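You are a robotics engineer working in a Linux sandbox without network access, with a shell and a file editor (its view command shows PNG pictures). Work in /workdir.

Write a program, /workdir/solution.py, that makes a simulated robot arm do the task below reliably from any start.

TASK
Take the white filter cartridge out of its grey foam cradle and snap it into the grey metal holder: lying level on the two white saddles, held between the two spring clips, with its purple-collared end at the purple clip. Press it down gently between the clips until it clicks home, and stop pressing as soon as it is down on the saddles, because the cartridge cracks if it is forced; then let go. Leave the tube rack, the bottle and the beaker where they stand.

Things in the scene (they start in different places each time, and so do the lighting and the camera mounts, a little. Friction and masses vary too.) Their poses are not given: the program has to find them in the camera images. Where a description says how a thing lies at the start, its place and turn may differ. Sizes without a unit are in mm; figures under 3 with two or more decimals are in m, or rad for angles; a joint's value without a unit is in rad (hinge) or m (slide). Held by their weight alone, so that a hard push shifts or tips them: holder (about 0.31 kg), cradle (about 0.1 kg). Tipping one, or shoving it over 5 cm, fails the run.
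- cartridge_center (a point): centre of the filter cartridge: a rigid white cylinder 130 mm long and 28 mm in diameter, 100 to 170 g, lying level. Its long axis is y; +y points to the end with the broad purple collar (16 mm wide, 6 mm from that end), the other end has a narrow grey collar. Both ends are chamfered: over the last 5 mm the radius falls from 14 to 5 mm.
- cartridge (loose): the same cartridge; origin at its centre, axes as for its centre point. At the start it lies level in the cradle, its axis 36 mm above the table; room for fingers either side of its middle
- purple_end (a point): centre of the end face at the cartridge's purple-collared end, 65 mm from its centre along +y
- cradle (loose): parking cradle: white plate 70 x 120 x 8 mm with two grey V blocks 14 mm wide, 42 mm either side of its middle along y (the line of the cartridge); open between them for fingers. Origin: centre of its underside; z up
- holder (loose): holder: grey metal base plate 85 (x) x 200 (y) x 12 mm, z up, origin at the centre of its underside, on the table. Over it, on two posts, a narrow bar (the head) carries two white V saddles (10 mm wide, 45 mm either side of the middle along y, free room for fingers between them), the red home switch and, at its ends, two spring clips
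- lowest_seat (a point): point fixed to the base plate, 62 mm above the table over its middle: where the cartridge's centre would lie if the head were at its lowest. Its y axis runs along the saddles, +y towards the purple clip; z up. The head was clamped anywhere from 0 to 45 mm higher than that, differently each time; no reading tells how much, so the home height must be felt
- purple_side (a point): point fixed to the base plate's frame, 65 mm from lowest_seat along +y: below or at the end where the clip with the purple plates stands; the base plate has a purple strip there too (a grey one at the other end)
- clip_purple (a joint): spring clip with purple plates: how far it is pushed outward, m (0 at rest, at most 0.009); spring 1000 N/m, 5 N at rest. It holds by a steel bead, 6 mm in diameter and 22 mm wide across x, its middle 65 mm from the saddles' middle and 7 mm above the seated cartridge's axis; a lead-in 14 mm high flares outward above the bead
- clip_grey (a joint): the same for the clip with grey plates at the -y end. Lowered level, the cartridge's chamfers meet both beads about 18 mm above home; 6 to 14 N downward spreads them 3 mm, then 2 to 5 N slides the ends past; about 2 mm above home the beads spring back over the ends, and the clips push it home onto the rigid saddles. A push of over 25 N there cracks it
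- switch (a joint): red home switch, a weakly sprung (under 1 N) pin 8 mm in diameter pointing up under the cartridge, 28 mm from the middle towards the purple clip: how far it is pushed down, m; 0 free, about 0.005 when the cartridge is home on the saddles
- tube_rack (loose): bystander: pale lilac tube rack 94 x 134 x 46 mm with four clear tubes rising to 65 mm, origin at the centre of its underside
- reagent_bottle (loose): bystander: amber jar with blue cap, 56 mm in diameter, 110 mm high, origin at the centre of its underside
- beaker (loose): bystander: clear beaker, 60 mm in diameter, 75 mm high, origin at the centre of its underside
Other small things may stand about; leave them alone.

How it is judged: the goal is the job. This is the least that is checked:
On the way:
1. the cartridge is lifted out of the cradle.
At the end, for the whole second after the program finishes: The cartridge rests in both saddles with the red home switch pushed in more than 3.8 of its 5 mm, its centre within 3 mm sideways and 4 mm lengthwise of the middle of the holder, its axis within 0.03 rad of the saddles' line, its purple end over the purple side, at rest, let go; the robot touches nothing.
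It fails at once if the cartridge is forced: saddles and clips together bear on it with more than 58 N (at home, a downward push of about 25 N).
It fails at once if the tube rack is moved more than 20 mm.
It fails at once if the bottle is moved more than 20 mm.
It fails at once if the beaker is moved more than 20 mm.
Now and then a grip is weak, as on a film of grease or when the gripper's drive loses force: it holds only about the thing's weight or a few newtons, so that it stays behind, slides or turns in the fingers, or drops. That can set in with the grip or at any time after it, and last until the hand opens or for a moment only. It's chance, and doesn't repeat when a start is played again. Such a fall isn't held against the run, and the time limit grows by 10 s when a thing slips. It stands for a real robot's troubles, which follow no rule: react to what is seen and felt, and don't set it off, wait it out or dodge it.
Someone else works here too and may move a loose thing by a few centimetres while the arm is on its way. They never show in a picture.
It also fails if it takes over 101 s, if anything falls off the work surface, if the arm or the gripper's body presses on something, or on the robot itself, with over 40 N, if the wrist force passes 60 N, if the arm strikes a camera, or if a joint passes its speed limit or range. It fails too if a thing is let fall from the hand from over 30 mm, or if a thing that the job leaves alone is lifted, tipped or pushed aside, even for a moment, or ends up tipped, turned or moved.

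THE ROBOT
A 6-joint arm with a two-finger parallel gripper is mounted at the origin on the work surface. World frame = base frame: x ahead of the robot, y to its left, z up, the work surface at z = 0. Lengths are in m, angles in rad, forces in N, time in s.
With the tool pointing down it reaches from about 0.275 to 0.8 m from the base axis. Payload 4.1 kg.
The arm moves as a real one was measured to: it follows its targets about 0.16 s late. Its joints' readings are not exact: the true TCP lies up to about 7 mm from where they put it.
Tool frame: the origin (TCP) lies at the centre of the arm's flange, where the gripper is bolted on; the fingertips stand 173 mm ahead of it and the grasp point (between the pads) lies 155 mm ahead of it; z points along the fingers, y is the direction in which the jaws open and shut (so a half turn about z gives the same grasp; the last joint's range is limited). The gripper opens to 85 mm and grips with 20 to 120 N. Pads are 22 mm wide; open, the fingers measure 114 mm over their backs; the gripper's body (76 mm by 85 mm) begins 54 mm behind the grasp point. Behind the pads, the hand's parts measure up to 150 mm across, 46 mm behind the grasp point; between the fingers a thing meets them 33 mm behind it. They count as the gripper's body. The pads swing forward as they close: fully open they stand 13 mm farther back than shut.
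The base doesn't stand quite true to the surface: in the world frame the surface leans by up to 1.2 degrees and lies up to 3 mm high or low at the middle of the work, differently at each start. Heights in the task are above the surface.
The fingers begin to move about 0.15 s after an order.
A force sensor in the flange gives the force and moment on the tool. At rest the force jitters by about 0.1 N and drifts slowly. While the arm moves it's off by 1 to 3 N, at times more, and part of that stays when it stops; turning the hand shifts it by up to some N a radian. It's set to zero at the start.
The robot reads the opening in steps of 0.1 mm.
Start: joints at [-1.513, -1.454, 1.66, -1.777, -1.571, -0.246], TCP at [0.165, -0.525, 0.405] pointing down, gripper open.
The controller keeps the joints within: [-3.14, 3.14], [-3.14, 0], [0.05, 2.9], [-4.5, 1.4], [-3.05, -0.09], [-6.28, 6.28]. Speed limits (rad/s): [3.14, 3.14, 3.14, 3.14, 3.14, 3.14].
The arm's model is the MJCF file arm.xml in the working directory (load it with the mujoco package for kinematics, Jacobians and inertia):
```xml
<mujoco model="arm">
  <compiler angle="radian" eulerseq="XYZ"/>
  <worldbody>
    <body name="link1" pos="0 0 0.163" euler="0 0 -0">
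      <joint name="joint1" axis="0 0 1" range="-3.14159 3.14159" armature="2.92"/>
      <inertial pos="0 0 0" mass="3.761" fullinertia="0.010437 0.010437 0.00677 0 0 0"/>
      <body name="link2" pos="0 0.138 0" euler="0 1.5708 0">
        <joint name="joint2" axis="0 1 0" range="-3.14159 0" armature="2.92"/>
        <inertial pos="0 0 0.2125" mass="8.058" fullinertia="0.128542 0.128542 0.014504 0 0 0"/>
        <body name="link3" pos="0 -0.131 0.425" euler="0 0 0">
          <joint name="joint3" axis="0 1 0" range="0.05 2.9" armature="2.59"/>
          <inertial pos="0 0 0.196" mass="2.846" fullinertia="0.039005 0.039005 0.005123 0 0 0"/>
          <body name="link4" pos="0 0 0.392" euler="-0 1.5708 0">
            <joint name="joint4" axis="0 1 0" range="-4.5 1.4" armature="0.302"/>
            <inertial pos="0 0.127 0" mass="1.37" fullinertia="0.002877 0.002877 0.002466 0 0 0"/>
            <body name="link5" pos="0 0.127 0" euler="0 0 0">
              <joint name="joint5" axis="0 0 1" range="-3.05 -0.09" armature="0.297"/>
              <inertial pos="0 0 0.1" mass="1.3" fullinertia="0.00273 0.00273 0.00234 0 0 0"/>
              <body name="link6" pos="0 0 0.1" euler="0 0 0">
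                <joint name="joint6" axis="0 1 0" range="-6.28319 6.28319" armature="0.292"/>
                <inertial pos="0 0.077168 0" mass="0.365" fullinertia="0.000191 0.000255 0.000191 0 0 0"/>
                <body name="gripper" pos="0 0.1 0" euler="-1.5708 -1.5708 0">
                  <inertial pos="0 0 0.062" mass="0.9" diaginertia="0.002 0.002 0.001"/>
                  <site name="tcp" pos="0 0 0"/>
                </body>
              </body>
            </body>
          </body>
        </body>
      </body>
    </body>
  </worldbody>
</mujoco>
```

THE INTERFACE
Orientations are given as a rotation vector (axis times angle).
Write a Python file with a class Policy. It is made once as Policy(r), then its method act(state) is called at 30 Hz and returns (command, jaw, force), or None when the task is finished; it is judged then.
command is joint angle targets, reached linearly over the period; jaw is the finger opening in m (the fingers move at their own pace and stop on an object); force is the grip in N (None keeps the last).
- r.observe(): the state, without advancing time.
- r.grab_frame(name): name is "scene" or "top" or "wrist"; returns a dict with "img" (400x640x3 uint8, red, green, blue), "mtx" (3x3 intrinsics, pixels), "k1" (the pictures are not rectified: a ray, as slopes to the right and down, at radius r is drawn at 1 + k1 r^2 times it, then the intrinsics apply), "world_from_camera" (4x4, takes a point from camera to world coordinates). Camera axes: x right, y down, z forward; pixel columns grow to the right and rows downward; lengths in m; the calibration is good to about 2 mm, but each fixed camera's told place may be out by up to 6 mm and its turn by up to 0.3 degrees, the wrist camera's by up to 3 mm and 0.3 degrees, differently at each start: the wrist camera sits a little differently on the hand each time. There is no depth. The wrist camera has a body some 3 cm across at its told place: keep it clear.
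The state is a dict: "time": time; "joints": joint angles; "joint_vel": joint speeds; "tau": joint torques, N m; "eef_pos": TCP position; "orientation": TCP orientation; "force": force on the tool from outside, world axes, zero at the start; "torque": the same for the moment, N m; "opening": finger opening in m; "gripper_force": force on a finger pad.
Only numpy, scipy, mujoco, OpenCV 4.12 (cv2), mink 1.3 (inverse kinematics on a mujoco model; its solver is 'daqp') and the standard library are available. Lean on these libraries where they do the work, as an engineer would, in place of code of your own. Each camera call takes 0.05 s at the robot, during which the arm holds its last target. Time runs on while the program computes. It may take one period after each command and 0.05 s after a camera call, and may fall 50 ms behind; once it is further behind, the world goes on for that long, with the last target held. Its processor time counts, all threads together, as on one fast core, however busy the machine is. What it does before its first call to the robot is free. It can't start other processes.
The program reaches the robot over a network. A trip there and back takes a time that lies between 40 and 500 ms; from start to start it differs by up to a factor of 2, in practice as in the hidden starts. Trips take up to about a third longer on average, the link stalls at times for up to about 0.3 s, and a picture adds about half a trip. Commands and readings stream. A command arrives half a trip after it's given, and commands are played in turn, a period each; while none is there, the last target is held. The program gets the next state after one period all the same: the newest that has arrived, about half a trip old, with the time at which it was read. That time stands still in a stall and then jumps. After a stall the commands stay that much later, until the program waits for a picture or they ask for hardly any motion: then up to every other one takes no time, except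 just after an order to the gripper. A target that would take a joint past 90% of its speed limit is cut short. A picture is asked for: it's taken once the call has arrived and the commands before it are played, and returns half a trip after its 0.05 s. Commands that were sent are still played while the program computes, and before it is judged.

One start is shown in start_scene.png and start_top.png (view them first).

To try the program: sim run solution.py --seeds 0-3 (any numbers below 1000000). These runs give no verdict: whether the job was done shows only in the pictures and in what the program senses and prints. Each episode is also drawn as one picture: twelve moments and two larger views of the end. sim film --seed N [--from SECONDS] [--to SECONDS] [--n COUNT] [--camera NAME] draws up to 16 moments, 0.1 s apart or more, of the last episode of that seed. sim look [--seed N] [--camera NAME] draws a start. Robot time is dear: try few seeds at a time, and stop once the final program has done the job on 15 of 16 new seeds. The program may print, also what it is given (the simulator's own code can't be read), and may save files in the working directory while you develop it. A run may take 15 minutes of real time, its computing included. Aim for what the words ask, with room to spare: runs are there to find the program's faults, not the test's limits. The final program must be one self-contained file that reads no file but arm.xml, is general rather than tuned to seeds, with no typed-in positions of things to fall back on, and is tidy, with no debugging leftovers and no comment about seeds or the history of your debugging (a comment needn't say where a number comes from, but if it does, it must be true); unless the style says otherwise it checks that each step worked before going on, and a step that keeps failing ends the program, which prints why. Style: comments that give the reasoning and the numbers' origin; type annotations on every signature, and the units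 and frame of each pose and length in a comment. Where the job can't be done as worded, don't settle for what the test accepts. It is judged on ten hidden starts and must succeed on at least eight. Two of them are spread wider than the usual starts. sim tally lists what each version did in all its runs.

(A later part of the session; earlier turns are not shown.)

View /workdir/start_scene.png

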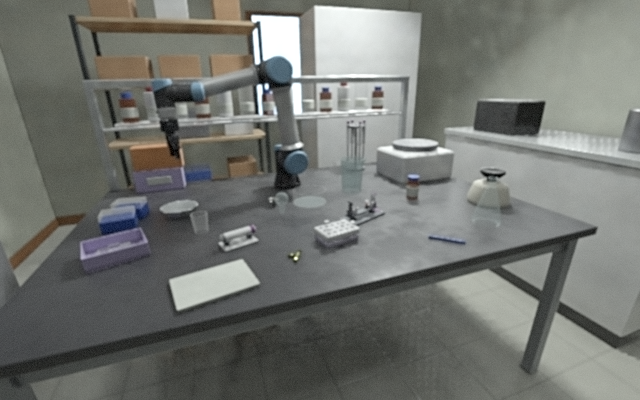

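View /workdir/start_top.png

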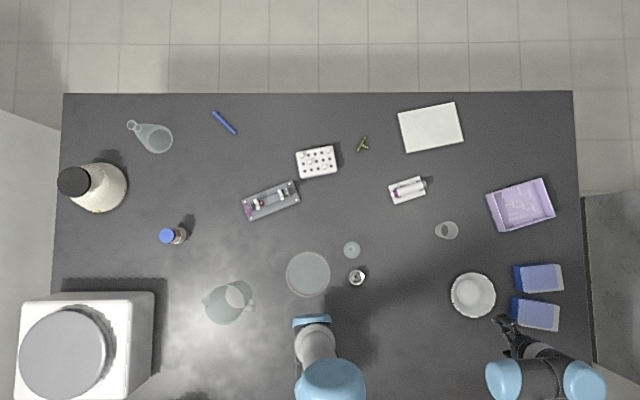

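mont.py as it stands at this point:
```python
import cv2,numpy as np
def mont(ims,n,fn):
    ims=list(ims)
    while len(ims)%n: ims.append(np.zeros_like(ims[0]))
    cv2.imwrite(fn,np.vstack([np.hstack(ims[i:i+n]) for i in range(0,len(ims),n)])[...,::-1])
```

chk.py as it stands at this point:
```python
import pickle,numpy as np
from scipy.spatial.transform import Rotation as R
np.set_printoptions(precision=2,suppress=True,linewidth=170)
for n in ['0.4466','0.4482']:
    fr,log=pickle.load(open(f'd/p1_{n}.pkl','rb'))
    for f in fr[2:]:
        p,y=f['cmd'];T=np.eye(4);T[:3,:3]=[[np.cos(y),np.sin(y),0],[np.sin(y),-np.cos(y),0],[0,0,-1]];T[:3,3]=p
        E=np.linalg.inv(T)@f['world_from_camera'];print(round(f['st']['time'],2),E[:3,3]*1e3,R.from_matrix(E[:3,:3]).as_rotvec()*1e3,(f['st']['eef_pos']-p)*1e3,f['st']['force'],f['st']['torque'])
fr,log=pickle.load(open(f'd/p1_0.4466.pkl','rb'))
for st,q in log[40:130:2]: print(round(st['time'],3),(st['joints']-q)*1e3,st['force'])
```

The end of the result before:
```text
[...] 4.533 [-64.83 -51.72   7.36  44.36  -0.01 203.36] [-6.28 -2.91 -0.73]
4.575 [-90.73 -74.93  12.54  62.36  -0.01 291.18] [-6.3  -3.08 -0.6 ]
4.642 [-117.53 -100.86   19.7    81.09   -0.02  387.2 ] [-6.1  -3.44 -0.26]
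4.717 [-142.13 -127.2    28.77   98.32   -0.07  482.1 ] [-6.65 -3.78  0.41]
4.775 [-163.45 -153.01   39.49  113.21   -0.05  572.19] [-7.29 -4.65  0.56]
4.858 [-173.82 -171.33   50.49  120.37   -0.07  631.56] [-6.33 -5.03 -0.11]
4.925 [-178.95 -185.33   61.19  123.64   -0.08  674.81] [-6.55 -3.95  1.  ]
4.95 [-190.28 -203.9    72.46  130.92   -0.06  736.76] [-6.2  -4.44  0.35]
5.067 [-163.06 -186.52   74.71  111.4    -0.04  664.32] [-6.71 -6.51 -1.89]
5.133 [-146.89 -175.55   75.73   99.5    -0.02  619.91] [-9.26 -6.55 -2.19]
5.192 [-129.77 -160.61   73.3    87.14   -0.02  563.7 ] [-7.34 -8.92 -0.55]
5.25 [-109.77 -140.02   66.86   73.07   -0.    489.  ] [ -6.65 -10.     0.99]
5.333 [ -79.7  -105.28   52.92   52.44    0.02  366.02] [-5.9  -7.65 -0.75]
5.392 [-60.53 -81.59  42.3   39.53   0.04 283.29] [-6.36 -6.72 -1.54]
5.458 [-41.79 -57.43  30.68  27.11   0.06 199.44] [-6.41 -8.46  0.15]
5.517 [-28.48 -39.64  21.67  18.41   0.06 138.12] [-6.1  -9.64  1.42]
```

```bash
cd /workdir; cat > vis.py <<'E'
from __future__ import annotations

from collections import deque
from collections.abc import Callable, Generator
from dataclasses import dataclass, replace
from typing import Any

import cv2
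import mink
import mujoco
import numpy as np
from scipy.optimize import least_squares
from scipy.spatial import ConvexHull
from scipy.spatial.transform import Rotation

Array = np.ndarray
MM = 1e-3
UP = np.array([0.0, 0.0, 1.0])

# ---------------------------------------------------------------------------------------------
# Geometry. A pose is a 4x4 matrix in m; "a_from_b" takes points from frame b to frame a, and
# a pose with no such name is world_from_thing.
# ---------------------------------------------------------------------------------------------


def make_pose(position: Array, rotvec: Array) -> Array:
    """Pose from a position (m) and a rotation vector (rad), both in the parent frame."""
    pose = np.eye(4)
    pose[:3, :3] = cv2.Rodrigues(np.asarray(rotvec, float))[0]
    pose[:3, 3] = position
    return pose


def shifted(pose: Array, x: float = 0.0, y: float = 0.0, z: float = 0.0) -> Array:
    """The pose moved along its own axes (m)."""
    return pose @ make_pose(np.array([x, y, z]), np.zeros(3))


def apply(pose: Array, points: Array) -> Array:
    """Points (..., 3; m) taken from the pose's own frame to its parent frame."""
    return points @ pose[:3, :3].T + pose[:3, 3]


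def unit(vectors: Array) -> Array:
    return vectors / np.maximum(np.linalg.norm(vectors, axis=-1, keepdims=True), 1e-12)


def upright(pose: Array, up: Array) -> Array:
    """The pose rolled about its y axis until z is nearest to `up` (parent frame)."""
    out = pose.copy()
    out[:3, 0] = unit(np.cross(pose[:3, 1], up))
    out[:3, 2] = np.cross(out[:3, 0], pose[:3, 1])
    return out


# ---------------------------------------------------------------------------------------------
# Pictures
# ---------------------------------------------------------------------------------------------

BRIGHT, PURPLE, RED = range(3)  # colour channels of a View


class View:
    """One wrist picture with its camera model."""

    def __init__(self, frame: dict[str, Any], opening: float) -> None:
        r, g, b = cv2.split(frame["img"].astype(np.float32))
        # Differences of colours hardly change with shading or with the light's tint.
        self.channels = cv2.merge([g, np.minimum(r, b) - g, r - np.maximum(g, b)])
        self.mtx = np.asarray(frame["mtx"], float)
        self.k1 = float(frame["k1"])
        self.camera = np.asarray(frame["world_from_camera"], float)  # m
        self.eye = self.camera[:3, 3]  # m, world
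        self.opening = opening  # m, between the pads

    def project(self, points: Array) -> Array:
        """Pixels (column, row) of world points (m)."""
        local = (points - self.eye) @ self.camera[:3, :3]
        slope = local[..., :2] / np.maximum(local[..., 2:], 0.01)
        # The distortion polynomial folds back far outside the picture, hence the cap.
        r2 = np.minimum(np.sum(slope * slope, axis=-1, keepdims=True), 4.0)
        return slope * (1 + self.k1 * r2) * self.mtx[[0, 1], [0, 1]] + self.mtx[:2, 2]

    def point_at(self, pixel: Array, height: float) -> Array:
        """World point (m) at world z = height (m) that is drawn at the pixel."""
        slope = cv2.undistortPoints(np.array([[pixel]], float), self.mtx, np.array([self.k1, 0, 0, 0]))
        ray = self.camera[:3, :3] @ np.append(slope.ravel(), 1.0)
        return self.eye + ray * (height - self.eye[2]) / ray[2]

    def sample(self, pixels: Array) -> Array:
        """The three channels at an (n, m, 2) array of pixels."""
        return cv2.remap(self.channels, pixels.astype(np.float32), None, cv2.INTER_LINEAR,
                         borderMode=cv2.BORDER_REPLICATE)

    def clear(self, pixels: Array) -> Array:
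        """Which pixels are in the picture and not behind the hand."""
        u, v = pixels[..., 0], pixels[..., 1]
        rows, columns = self.channels.shape[:2]
        # Read off the wrist pictures: the fingers begin at row 250 when open and, having swung
        # forward, some 15 rows higher when shut; the palm at row 340. The pads are 0.15 m from
        # the camera, and 10 px allow for the camera's mounting.
        top = 235 + 15 * self.opening / 0.085
        gap = self.mtx[0, 0] * self.opening / 2 / 0.15 - 10
        between = (np.abs(u - self.mtx[0, 2]) < gap) & (v < 340)
        return (u > 4) & (u < columns - 5) & (v > 4) & ((v < top) | between)

    def blobs(self, channel: int, level: float) -> list[Array]:
        """Centres (px) of the six largest patches in which the channel passes the level."""
        mask = cv2.GaussianBlur(self.channels[..., channel], (3, 3), 0) > level
        count, _, stats, centres = cv2.connectedComponentsWithStats(mask.astype(np.uint8))
        largest = sorted(range(1, count), key=lambda i: -stats[i, cv2.CC_STAT_AREA])[:6]
        return [centres[i] for i in largest if stats[i, cv2.CC_STAT_AREA] >= 4]


# ---------------------------------------------------------------------------------------------
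# Edge models
# ---------------------------------------------------------------------------------------------


@dataclass
class Edges:
    """Points on a thing's outlines, as one camera should see them (m, the thing's frame)."""

    point: Array  # (n, 3)
    along: Array  # (n, 3) direction of the outline
    out: Array  # (n, 3) a direction to the side on which the channel is lower
    channel: Array  # (n,)
    on_base: Array  # (n,) 1 where the point sinks as the holder's head is raised
    weight: Array  # (n,)

    @staticmethod
    def line(point: Array, along: Array, out: Array, channel: int, on_base: bool, weight: float) -> Edges:
        ones = np.ones(len(point))
        return Edges(point, along * ones[:, None], out * ones[:, None], (channel * ones).astype(int),
                     on_base * ones, weight * ones)

    @staticmethod
    def join(pieces: list[Edges]) -> Edges:
        return Edges(*(np.concatenate(column) for column in zip(*(vars(p).values() for p in pieces))))

    def where(self, keep: Array) -> Edges:
        return Edges(*(column[keep] for column in vars(self).values()))


class Solid:
    """A convex part of the holder, given by its corners (mm, seat frame or base frame)."""

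    def __init__(self, corners: Array, channel: int | None = None, weight: float = 1.0,
                 on_base: bool = False, step: float = 2.5) -> None:
        self.corners = np.asarray(corners, float) * MM
        self.planes = np.unique(ConvexHull(self.corners).equations.round(9), axis=0)
        self.channel = channel  # None: too dull to track, but it hides what is behind it
        self.weight = weight
        self.on_base = on_base
        self.step = step * MM  # spacing of the outline's points

    def hides(self, eye: Array, points: Array, reach: float) -> Array:
        """Which sight lines enter the part within `reach` times the way from eye to point (m)."""
        height = self.planes[:, :3] @ eye + self.planes[:, 3]
        rate = (points - eye) @ self.planes[:, :3].T
        t = -height / np.where(np.abs(rate) < 1e-12, 1e-12, rate)
        enter = np.where(rate < 0, t, 0.0).max(axis=1)
        leave = np.where(rate >= 0, t, np.inf).min(axis=1)
        return (enter < leave) & (enter < reach)

    def outline(self, eye: Array) -> Edges:
        """The silhouette from an eye point above the part (m, the part's frame)."""
        rays = self.corners - eye
        flat = rays[:, :2] / -rays[:, 2:]
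        start = self.corners[cv2.convexHull(flat.astype(np.float32), returnPoints=False).ravel()]
        side = np.roll(start, -1, axis=0) - start
        counts = np.maximum(1, np.round(np.linalg.norm(side, axis=1) / self.step)).astype(int)
        share = np.concatenate([(np.arange(n) + 0.5) / n for n in counts])
        start, side = np.repeat(start, counts, axis=0), np.repeat(side, counts, axis=0)
        point = start + share[:, None] * side
        out = unit(np.cross(side, point - eye))
        out *= np.sign(np.sum(out * (point - self.corners.mean(axis=0)), axis=1))[:, None]
        return Edges.line(point, unit(side), out, self.channel, self.on_base, self.weight)


def box(x: tuple[float, float], y: tuple[float, float], z: tuple[float, float]) -> Array:
    return np.array([(a, b, c) for a in x for b in y for c in z])


def post(x: float, y: float, radius: float, z: tuple[float, float]) -> Array:
    angles = np.arange(14) * 2 * np.pi / 14
    return np.array([(x + radius * np.cos(a), y + radius * np.sin(a), c) for a in angles for c in z])


def holder_solids(G) -> list[Solid]:
    solids = [
        Solid(box((-G['plx'], G['plx']), (-G['ply'], G['ply']), (G['plz']-1, G['plz'])), BRIGHT, 0.3, True, step=8),  # base plate
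        Solid(box((-G['stx'], G['stx']), (G['sty0'], G['sty1']), (12, 12.4)), PURPLE, 0.7, True, step=4),  # purple strip
        Solid(post(0, 28, G['pinr'], (G['pinz0'], G['pinz'])), RED),  # switch
        Solid(box((-13, 13), (-85, 85), (-45, -35))),  # bar
    ]
    for end in (-1, 1):
        saddle = (G['sy0'] * end, G['sy1'] * end)
        solids.append(Solid(box((-G['bx'], G['bx']), saddle, (G['bz0'], G['bz1'])), BRIGHT, 0.5))
        for side in (-1, 1):
            a,t=G['ridge'],G['thick']
            arm = [(0, -19.8), (a, a-19.8), (a+t, a-19.8-t), (t, -19.8-t)]
            solids.append(Solid([(side * x, y, z) for x, z in arm for y in saddle], BRIGHT))
            solids.append(Solid(post(G['scx'] * side, G['scy'] * end, G['scr'], (G['scz']-1, G['scz'])), BRIGHT, 0.7, True))
        solids.append(Solid(box((-13, 13), (65 * end, 72 * end), (-35, 8))))  # clip's leaf
        lead_in = [(63, 8), (65, 7), (72, 21), (70, 22)]
        solids.append(Solid([(x, y * end, z) for y, z in lead_in for x in (-11, 11)]))
        ly,lz=G['ly'],G['lz']
        plate = [(ly-9.5, lz-12), (ly-7, lz-13.5), (ly, lz), (ly-2.5, lz+1.5)]
        solids.append(Solid([(x, y * end, z) for y, z in plate for x in (-G['lx'], G['lx'])], PURPLE if end > 0 else None, 0.7))
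    return solids

G=dict(plx=42,ply=99.5,plz=12,stx=25,sty0=81,sty1=97,pinr=4,pinz0=-17,pinz=-9,sy0=40,sy1=50,bx=13,bz0=-35,bz1=-17,ridge=15.6,thick=4.2,scx=32,scy=88,scr=5,scz=15,ly=75,lz=22,lx=13)
HOLDER_SOLIDS = holder_solids(G)


@dataclass
class Estimate:
    """Where a thing is. The holder's frame is its seat: the centre of a cartridge that is home."""

    pose: Array  # world_from_thing, m; +y towards the purple end
    height: float = 0.0  # m, holder only: seat above the underside of the base plate
    match: float = 0.0  # share of the expected outline that was found where it should be


def holder_edges(view: View, at: Estimate) -> Edges:
    eye = apply(np.linalg.inv(at.pose), view.eye)
    lift = at.height * UP  # adding it takes a point from the seat frame to the base frame
    pieces = [s.outline(eye + s.on_base * lift) for s in HOLDER_SOLIDS if s.channel is not None]
    edges = Edges.join(pieces)
    owner = np.repeat([i for i, s in enumerate(HOLDER_SOLIDS) if s.channel is not None], [len(p.point) for p in pieces])
    # An edge is of use if nothing is before it and nothing of its own colour is right behind it.
    beside = edges.point - edges.on_base[:, None] * lift + 1.0 * MM * edges.out
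    keep = np.ones(len(beside), bool)
    for i, solid in enumerate(HOLDER_SOLIDS[1:], 1):
        alike = edges.channel == solid.channel
        offset = solid.on_base * lift
        keep &= (owner == i) | ~solid.hides(eye + offset, beside + offset, np.where(alike, np.inf, 1.0))
    edges.owner=owner[keep] if False else None; del edges.owner
    return edges.where(keep)


RADIUS = 14 * MM
C=dict(r=14,rc=14.2,p0=43,p1=59,g=-51,tip=5)

def cartridge_edges(view: View, at: Estimate) -> Edges:
    eye = apply(np.linalg.inv(at.pose), view.eye)
    axis = np.array([0.0, 1.0, 0.0])
    facing = np.arctan2(eye[0], eye[2])
    grazing = np.arccos(min(RADIUS / np.hypot(eye[0], eye[2]), 1.0))
    pieces = []
    for sign in (-1, 1):  # the two long sides: white body, then purple collar
        out = np.array([np.sin(facing + sign * grazing), 0.0, np.cos(facing + sign * grazing)])
        for ys, channel,r in ((np.arange(-48, 41, 3), BRIGHT,C['r']), (np.arange(45, 58, 2), PURPLE,C['rc'])):
            pieces.append(Edges.line(r*MM * out + ys[:, None] * MM * axis, axis, out, channel, False, 1.0))
    angles = facing + np.linspace(-0.7, 0.7, 13) * grazing
    radial = np.stack([np.sin(angles), 0 * angles, np.cos(angles)], axis=1)
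    # Rims of the collars
    for y, sign, channel in ((C['p0'], -1, PURPLE), (C['p1'], 1, PURPLE), (C['g'], -1, BRIGHT)):
        pieces.append(Edges.line(C['rc']*MM * radial + y * MM * axis, np.cross(radial, axis), sign * axis, channel, False, 1.0))
    return Edges.join(pieces)


Model = Callable[[View, Estimate], Edges]


def world_points(edges: Edges, at: Estimate) -> Array:
    """The edge points in the world (m)."""
    return apply(at.pose, edges.point - edges.on_base[:, None] * at.height * UP)


@dataclass
class Found:
    """Model edges paired with the edges seen near them in one picture."""

    edges: Edges
    pixel: Array  # (n, 2) where the edge was seen
    normal: Array  # (n, 2) unit vector across the edge, in the picture
    expected: float  # summed weight of all edges that were looked for


def seek_edges(view: View, model: Model, at: Estimate, reach: float, hidden: Callable[[View, Array], Array] | None) -> Found:
    """Look up to `reach` px to either side of each expected edge for a drop in its channel."""
    edges = model(view, at)
    points = world_points(edges, at)
    pixel = view.project(points)
    along = unit(view.project(points + MM * edges.along @ at.pose[:3, :3].T) - pixel)
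    normal = along[:, ::-1] * [1, -1]
    outward = view.project(points + MM * edges.out @ at.pose[:3, :3].T) - pixel
    normal *= np.sign(np.sum(normal * outward, axis=1))[:, None]
    keep = view.clear(pixel)
    if hidden is not None:
        keep &= ~hidden(view, points)
    edges, pixel, along, normal = edges.where(keep), pixel[keep], along[keep], normal[keep]
    if not keep.any():
        return Found(edges, pixel, normal, 0.0)
    steps = np.arange(-reach - 1.5, reach + 1.6, 0.5)
    across = pixel[:, None] + steps[:, None] * normal[:, None]
    rows = np.arange(len(pixel))
    profile = sum(view.sample(across + k * along[:, None]) for k in (-0.8, 0.0, 0.8))[rows, :, edges.channel] / 3
    drop, steps = profile[:, :-4] - profile[:, 4:], steps[2:-2]  # fall over 2 px
    peak = (drop[:, 1:-1] >= drop[:, :-2]) & (drop[:, 1:-1] > drop[:, 2:])
    # Of several edges prefer the near and the strong.
    merit = peak * drop[:, 1:-1] / (1 + (steps[1:-1] / reach) ** 2)
    best = merit.argmax(axis=1) + 1
    before, top, after = (drop[rows, best + k] for k in (-1, 0, 1))
    offset = steps[best] + 0.25 * (after - before) / np.maximum(2 * top - before - after, 1e-6)
    seen = peak[rows, best - 1] & (top > 9)  # grey levels; the noise is about 3
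    found = edges.where(seen)
    found.weight = found.weight * np.minimum(top[seen] / 30, 1.0)
    return Found(found, (pixel + offset[:, None] * normal)[seen], normal[seen], float(edges.weight.sum()))


def fit(model: Model, views: list[View], guess: Estimate, spread: Array, reaches: tuple[float, ...],
        hidden: Callable[[View, Array], Array] | None = None) -> Estimate:
    """Move the model until its edges lie on those in the pictures.

    `spread` says how far off the guess may be: shift along (m) and turn about (rad) the thing's
    own x, y and z, and the holder's height (m). `reaches` are the search widths (px) in turn.
    """
    def moved(x: Array) -> Estimate:
        step = x * spread
        return Estimate(guess.pose @ make_pose(step[:3], step[3:6]), guess.height + step[6])

    def misses(x: Array) -> Array:
        at = moved(x)
        return np.concatenate([np.sum((v.project(world_points(f.edges, at)) - f.pixel) * f.normal, axis=1)
                               for v, f in zip(views, found)])

    def residuals(x: Array) -> Array:
        # Cauchy loss on the edges only. Neighbouring points share their errors, so each counts
        # as good to 1 px although it is found to about a quarter of that.
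        miss = misses(x)
        return np.concatenate([np.sign(miss) * scale * np.sqrt(weight * np.log1p((miss / scale) ** 2)), x])

    x = np.zeros(7)
    for reach in reaches:
        found = [seek_edges(v, model, moved(x), reach, hidden) for v in views]
        weight = np.concatenate([f.edges.weight for f in found])
        scale = reach / 4
        x = least_squares(residuals, x, method="lm", max_nfev=40, xtol=1e-3, ftol=1e-3).x
    match = weight[np.abs(misses(x)) < 1.0].sum() / max(sum(f.expected for f in found), 20.0)
    fit.last=(found,misses(x),weight)
    return replace(moved(x), match=float(match))


# Headings tried when looking for a thing: every 5 degrees.
HEADINGS = Rotation.from_euler("z", np.arange(0, 360, 5)[:, None], degrees=True).as_matrix()


def best_heading(view: View, anchor: Array, probes: Array) -> Array:
    """Channels (heading, probe, channel) at probe points (m) turned about a world anchor (m)."""
    return view.sample(view.project(anchor + probes @ HEADINGS.transpose(0, 2, 1)))


def holder_guesses(view: View) -> list[Estimate]:
    """Start from each red patch: two white saddles and a purple strip must lie in line with it."""
    pin = np.array([0, 28, -9]) * MM
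    saddles = np.array([(x, y, -10) for y in (45, -45) for x in (-15, -8, 8, 15)]) * MM
    bar = np.array([(x, y, -35) for y in (-15, 0) for x in (-8, 8)]) * MM
    guesses = []
    for pixel in view.blobs(RED, 45):
        best, best_score = None, 0.0
        for height in np.arange(55, 116, 5) * MM:
            strip = np.array([(x, 89, 12) for x in (-20, -7, 7, 20)]) * MM - height * UP
            anchor = view.point_at(pixel, height + pin[2])
            seen = best_heading(view, anchor, np.vstack([saddles, bar, strip]) - pin)
            white = seen[:, :8, BRIGHT].reshape(-1, 2, 4).mean(axis=2).min(axis=1) - seen[:, 8:12, BRIGHT].mean(axis=1)
            score = white + seen[:, 12:, PURPLE].mean(axis=1)
            i = int(score.argmax())
            if score[i] > best_score:
                pose = np.eye(4)
                pose[:3, :3], pose[:3, 3] = HEADINGS[i], anchor - HEADINGS[i] @ pin
                best, best_score = Estimate(pose, height, float(score[i])), score[i]
        if best is not None:
            guesses.append(best)
    return sorted(guesses, key=lambda g: -g.match)[:2]


def cartridge_guesses(view: View, heights) -> list[Estimate]:
    """Start from each purple patch: a white body and then a grey collar must run on from it."""
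    collar = np.array([0, 51, 10]) * MM
    body = np.array([(x, y, 10) for y in np.linspace(-44, 36, 6) for x in (-9, 0, 9)]) * MM
    ends = np.array([(0, -56, 14), (0, 51, 14), (-9, 51, 10), (9, 51, 10)]) * MM
    guesses = []
    for pixel in view.blobs(PURPLE, 28):
        best, best_score = None, 0.0
        for height in heights:
            anchor = view.point_at(pixel, height + collar[2])
            seen = best_heading(view, anchor, np.vstack([body, ends]) - collar)
            white = np.sort(seen[:, :18, BRIGHT], axis=1)[:, :12].mean(axis=1)
            score = white - 0.5 * seen[:, 18, BRIGHT] + seen[:, 19:, PURPLE].mean(axis=1)
            i = int(score.argmax())
            if score[i] > best_score:
                pose = np.eye(4)
                pose[:3, :3], pose[:3, 3] = HEADINGS[i], anchor - HEADINGS[i] @ collar
                best, best_score = Estimate(pose, 0.0, float(score[i])), score[i]
        if best is not None:
            guesses.append(best)
    return sorted(guesses, key=lambda g: -g.match)[:3]
E
cat > t1.py <<'E'
import pickle,time;from vis import *;from mont import *
np.set_printoptions(precision=1,suppress=True,linewidth=170)
def show(e): return f"{e.pose[:3,3]*1e3} yaw {np.arctan2(e.pose[1,1],e.pose[0,1])*1e3:.0f} up {e.pose[:2,2]*1e3} ax {e.pose[2,1]*1e3:.1f} h {e.height*1e3:.1f} m {e.match:.2f}"
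def draw(f,v,model,e,k=4,w=260,h=280):
    ed=model(v,e);p=v.project(world_points(ed,e));c=np.clip((p.mean(0)-[w/2,h/2]).astype(int),0,[640-w,400-h])
    im=cv2.resize(f['img'][c[1]:c[1]+h,c[0]:c[0]+w],None,fx=k,fy=k,interpolation=cv2.INTER_CUBIC)
    for q,ch,cl in zip(p,ed.channel,v.clear(p)):
        if cl: cv2.circle(im,tuple(np.round((q-c+.5)*k-.5).astype(int)),1,[(0,255,0),(255,255,0),(0,255,255)][ch],-1)
    return im
HS=np.array([.01,.01,.01,.012,.012,.1,.01]);CS=np.array([.01,.01,.006,.015,1e-6,.1,1e-6])
if __name__=='__main__':
  ims=[]
  for n in ['0.4466','0.4482']:
    fr,log=pickle.load(open(f'd/p1_{n}.pkl','rb'));V=[View(f,.085) for f in fr]
    for i in range(2,15):
        t=time.process_time()
        for g in holder_guesses(V[i]): e=fit(holder_edges,[V[i]],g,HS,(6,4,2));print(i,'H',round(g.match),show(e))
        for g in cartridge_guesses(V[i],[.036]): e=fit(cartridge_edges,[V[i]],g,CS,(6,4,2));print(i,'   C',round(g.match),show(e))
        print('     t',round(time.process_time()-t,2))
    e=fit(holder_edges,V[4:7],holder_guesses(V[4])[0],HS,(6,4,2,2));print(show(e))
    ims+=[draw(fr[i],V[i],holder_edges,e,w=150,h=250) for i in (4,5,6)]
  mont(ims,3,'m.png')
E
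OMP_NUM_THREADS=1 python t1.py
```

View /workdir/m.png

```text
2 H 72 [551.2 114.6  88.8] yaw 1335 up [ -2.  -10.4] ax 10.6 h 78.4 m 0.82
2    C 198 [ 523.4 -243.5   31.8] yaw 2963 up [-0.8  0.1] ax -0.8 h 0.0 m 0.85
2    C 103 [532.3 148.2  35.6] yaw 1337 up [-0.2 -0.7] ax 0.7 h 0.0 m 0.34
2    C 81 [544.2 159.1  34.1] yaw 651 up [1.6 1.3] ax -2.1 h 0.0 m 0.11
     t 0.36
3 H 103 [554.6 113.1  88.5] yaw 1333 up [ 1.1 -9.3] ax 8.8 h 80.9 m 0.89
3    C 121 [571.1 151.6  35.6] yaw 1528 up [0.  0.1] ax -0.1 h 0.0 m 0.11
3    C 103 [557.9 126.9  36.2] yaw 1332 up [0.4 1.6] ax -1.7 h 0.0 m 0.38
     t 0.27
4 H 98 [554.4 112.4  87.7] yaw 1334 up [ -0.3 -11.8] ax 11.5 h 79.1 m 0.91
4    C 129 [545.4 154.2  36.2] yaw 1062 up [-0.1 -0.1] ax 0.1 h 0.0 m 0.10
     t 0.22
5 H 93 [554.3 113.5  88.2] yaw 1331 up [ 0.7 -9.2] ax 8.7 h 79.3 m 0.85
5    C 94 [570.  132.5  24.7] yaw 1322 up [-0.6 -3.7] ax 3.7 h 0.0 m 0.34
5    C 91 [541.1 162.4  37.4] yaw 796 up [-0.1 -0.1] ax 0.2 h 0.0 m 0.04
     t 0.28
6 H 98 [554.6 112.6  87.5] yaw 1334 up [ -0.4 -11.9] ax 11.7 h 79.2 m 0.87
6    C 130 [550.5 157.7  35.3] yaw 947 up [0. 0.] ax -0.0 h 0.0 m 0.09
6    C 124 [570.3 126.5  42. ] yaw 1593 up [0.  0.9] ax -0.9 h 0.0 m 0.15
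     t 0.29
7 H 72 [560.  169.5  81.7] yaw -1711 up [-0.8  0.7] ax 0.5 h 93.9 m 0.16
7    C 146 [511.1 244.3  35.5] yaw -806 up [ 0.2 -0.2] ax -0.2 h 0.0 m 0.04
7    C 132 [553.  220.5  36.3] yaw -584 up [ 0.3 -0.2] ax -0.3 h 0.0 m 0.12
     t 0.31
8 H 69 [551.2 114.5  88.4] yaw 1334 up [ -5.4 -14.6] ax 15.5 h 79.7 m 0.90
8    C 106 [546.4 160.7  34.3] yaw 833 up [0.6 0.7] ax -1.0 h 0.0 m 0.07
8    C 104 [534.  151.7  34.5] yaw 1334 up [-0.2 -0.5] ax 0.5 h 0.0 m 0.29
     t 0.27
9 H 57 [552.2 117.1  87.8] yaw 1335 up [ -8.1 -11.2] ax 12.8 h 79.2 m 0.79
9    C 128 [518.4 227.5  35. ] yaw -788 up [ 0.3 -0.3] ax -0.4 h 0.0 m 0.03
9    C 113 [539.2 195.2  36.8] yaw -250 up [ 1.2 -0.3] ax -1.2 h 0.0 m 0.17
     t 0.28
10    C 224 [ 527.1 -229.1   31.3] yaw -3115 up [2.1 0. ] ax 2.1 h 0.0 m 0.21
     t 0.09
11    C 216 [ 525.3 -229.3   32.2] yaw -3128 up [1.6 0. ] ax 1.6 h 0.0 m 0.10
     t 0.09
12    C 157 [ 524.3 -230.    32. ] yaw 3064 up [ 0.4 -0. ] ax 0.4 h 0.0 m 0.18
     t 0.11
13    C 193 [ 526.  -238.5   36.5] yaw 2965 up [-11.   2.] ax -11.2 h 0.0 m 0.67
     t 0.07
14    C 207 [ 527.3 -226.8   34.9] yaw -3003 up [1.2 0.1] ax 1.2 h 0.0 m 0.11
     t 0.1
[554.5 112.7  87.5] yaw 1334 up [  0.6 -11.6] ax 11.1 h 79.1 m 0.82
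2 H 76 [ 571.1 -166.4   98. ] yaw 1940 up [ 6.6 -0.2] ax 2.6 h 95.3 m 0.82
2    C 192 [535.9 136.9  31.1] yaw 2507 up [-2.   1.7] ax -2.6 h 0.0 m 0.64
2    C 110 [ 528.1 -131.3   34.8] yaw 1645 up [-0.  -1.5] ax 1.5 h 0.0 m 0.12
2    C 110 [ 550.3 -160.6   36. ] yaw 1597 up [-0.   0.1] ax -0.1 h 0.0 m 0.14
     t 0.39
3 H 76 [ 570.4 -171.3   98.8] yaw 1940 up [9.9 2.5] ax 1.2 h 94.9 m 0.85
3    C 123 [ 536.9 -136.9   36.8] yaw 1753 up [ 0.  -0.5] ax 0.5 h 0.0 m 0.16
3    C 91 [ 543.2 -158.4   35.3] yaw 1534 up [-0.  -0.2] ax 0.2 h 0.0 m 0.07
     t 0.32
4 H 62 [ 569.9 -171.4   98.1] yaw 1939 up [11.4  4.5] ax -0.1 h 94.1 m 0.89
4    C 92 [ 536.6 -142.5   37. ] yaw 1635 up [ 0.  -0.2] ax 0.2 h 0.0 m 0.04
     t 0.22
5 H 86 [ 569.4 -171.    98.6] yaw 1938 up [9.  5.1] ax -1.5 h 95.6 m 0.80
5    C 124 [ 527.4 -149.4   36.8] yaw 1652 up [-0.   0.5] ax -0.5 h 0.0 m 0.09
5    C 105 [ 602.3 -133.3   35.8] yaw 2061 up [-0.4  0.8] ax -0.9 h 0.0 m 0.11
5    C 89 [ 557.  -146.1   36.5] yaw 1701 up [ 0.1 -0.3] ax 0.4 h 0.0 m 0.03
     t 0.37
6 H 65 [ 570.3 -171.1   98.4] yaw 1940 up [10.7  4.7] ax -0.5 h 94.2 m 0.81
6    C 120 [ 537.7 -137.4   40.9] yaw 1726 up [-0.1  0.8] ax -0.8 h 0.0 m 0.09
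6    C 93 [ 570.9 -149.3   36. ] yaw 2115 up [-0.5  0.8] ax -1.0 h 0.0 m 0.07
     t 0.33
7 H 62 [ 569.  -168.9   98.6] yaw 1940 up [8.2 1. ] ax 2.0 h 94.7 m 0.82
7    C 122 [509.7 -79.8  35.3] yaw -216 up [ 0.3 -0.1] ax -0.3 h 0.0 m 0.05
7    C 120 [483.9 -34.7  37.3] yaw -1313 up [-0.1  0.4] ax 0.4 h 0.0 m 0.03
     t 0.3
8 H 51 [ 568.6 -168.7   98.7] yaw 1939 up [10.3  2.8] ax 1.1 h 94.5 m 0.85
8    C 102 [ 533.3 -150.6   34.3] yaw 1938 up [-0.   0.1] ax -0.1 h 0.0 m 0.32
8    C 101 [519.6 -21.9  37. ] yaw -1164 up [-0.1  0.3] ax 0.3 h 0.0 m 0.05
8    C 85 [ 548.3 -138.6   35.8] yaw 1324 up [0.  0.1] ax -0.1 h 0.0 m 0.04
     t 0.31
9 H 37 [ 571.3 -167.8   98.5] yaw 1939 up [8.2 1.2] ax 1.8 h 94.7 m 0.76
     t 0.12
10    C 201 [539.9 129.6  33.5] yaw 2503 up [-7.1  6.1] ax -9.4 h 0.0 m 0.55
10    C 113 [ 534.3 -113.3   36. ] yaw 1658 up [0. 0.] ax 0.0 h 0.0 m 0.00
     t 0.1
11    C 195 [532.6 122.1  34.2] yaw 2318 up [-0.2  0.2] ax -0.3 h 0.0 m 0.08
11    C 111 [ 537.6 -104.2   36. ] yaw 1833 up [0. 0.] ax 0.0 h 0.0 m 0.00
11    C 74 [ 600.7 -175.    36. ] yaw 2880 up [0. 0.] ax 0.0 h 0.0 m 0.00
     t 0.13
12    C 182 [537.9 129.4  39.5] yaw 2500 up [-3.1  2.5] ax -4.0 h 0.0 m 0.52
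12    C 76 [ 606.3 -118.2   36. ] yaw -2618 up [0. 0.] ax 0.0 h 0.0 m 0.00
12    C 63 [565.8 -12.3  35.7] yaw -2098 up [-0.  -0.1] ax -0.1 h 0.0 m 0.01
     t 0.16
13    C 195 [539.8 129.4  34.7] yaw 2503 up [-8.5  7.3] ax -11.2 h 0.0 m 0.46
     t 0.1
14    C 171 [533.7 128.8  37.2] yaw 2468 up [-3.2  2.9] ax -4.3 h 0.0 m 0.44
14    C 74 [546.7 -90.   36. ] yaw 1396 up [0. 0.] ax 0.0 h 0.0 m 0.00
     t 0.11
[ 570.  -171.3   98. ] yaw 1939 up [12.3  5.2] ax -0.4 h 94.2 m 0.81
```

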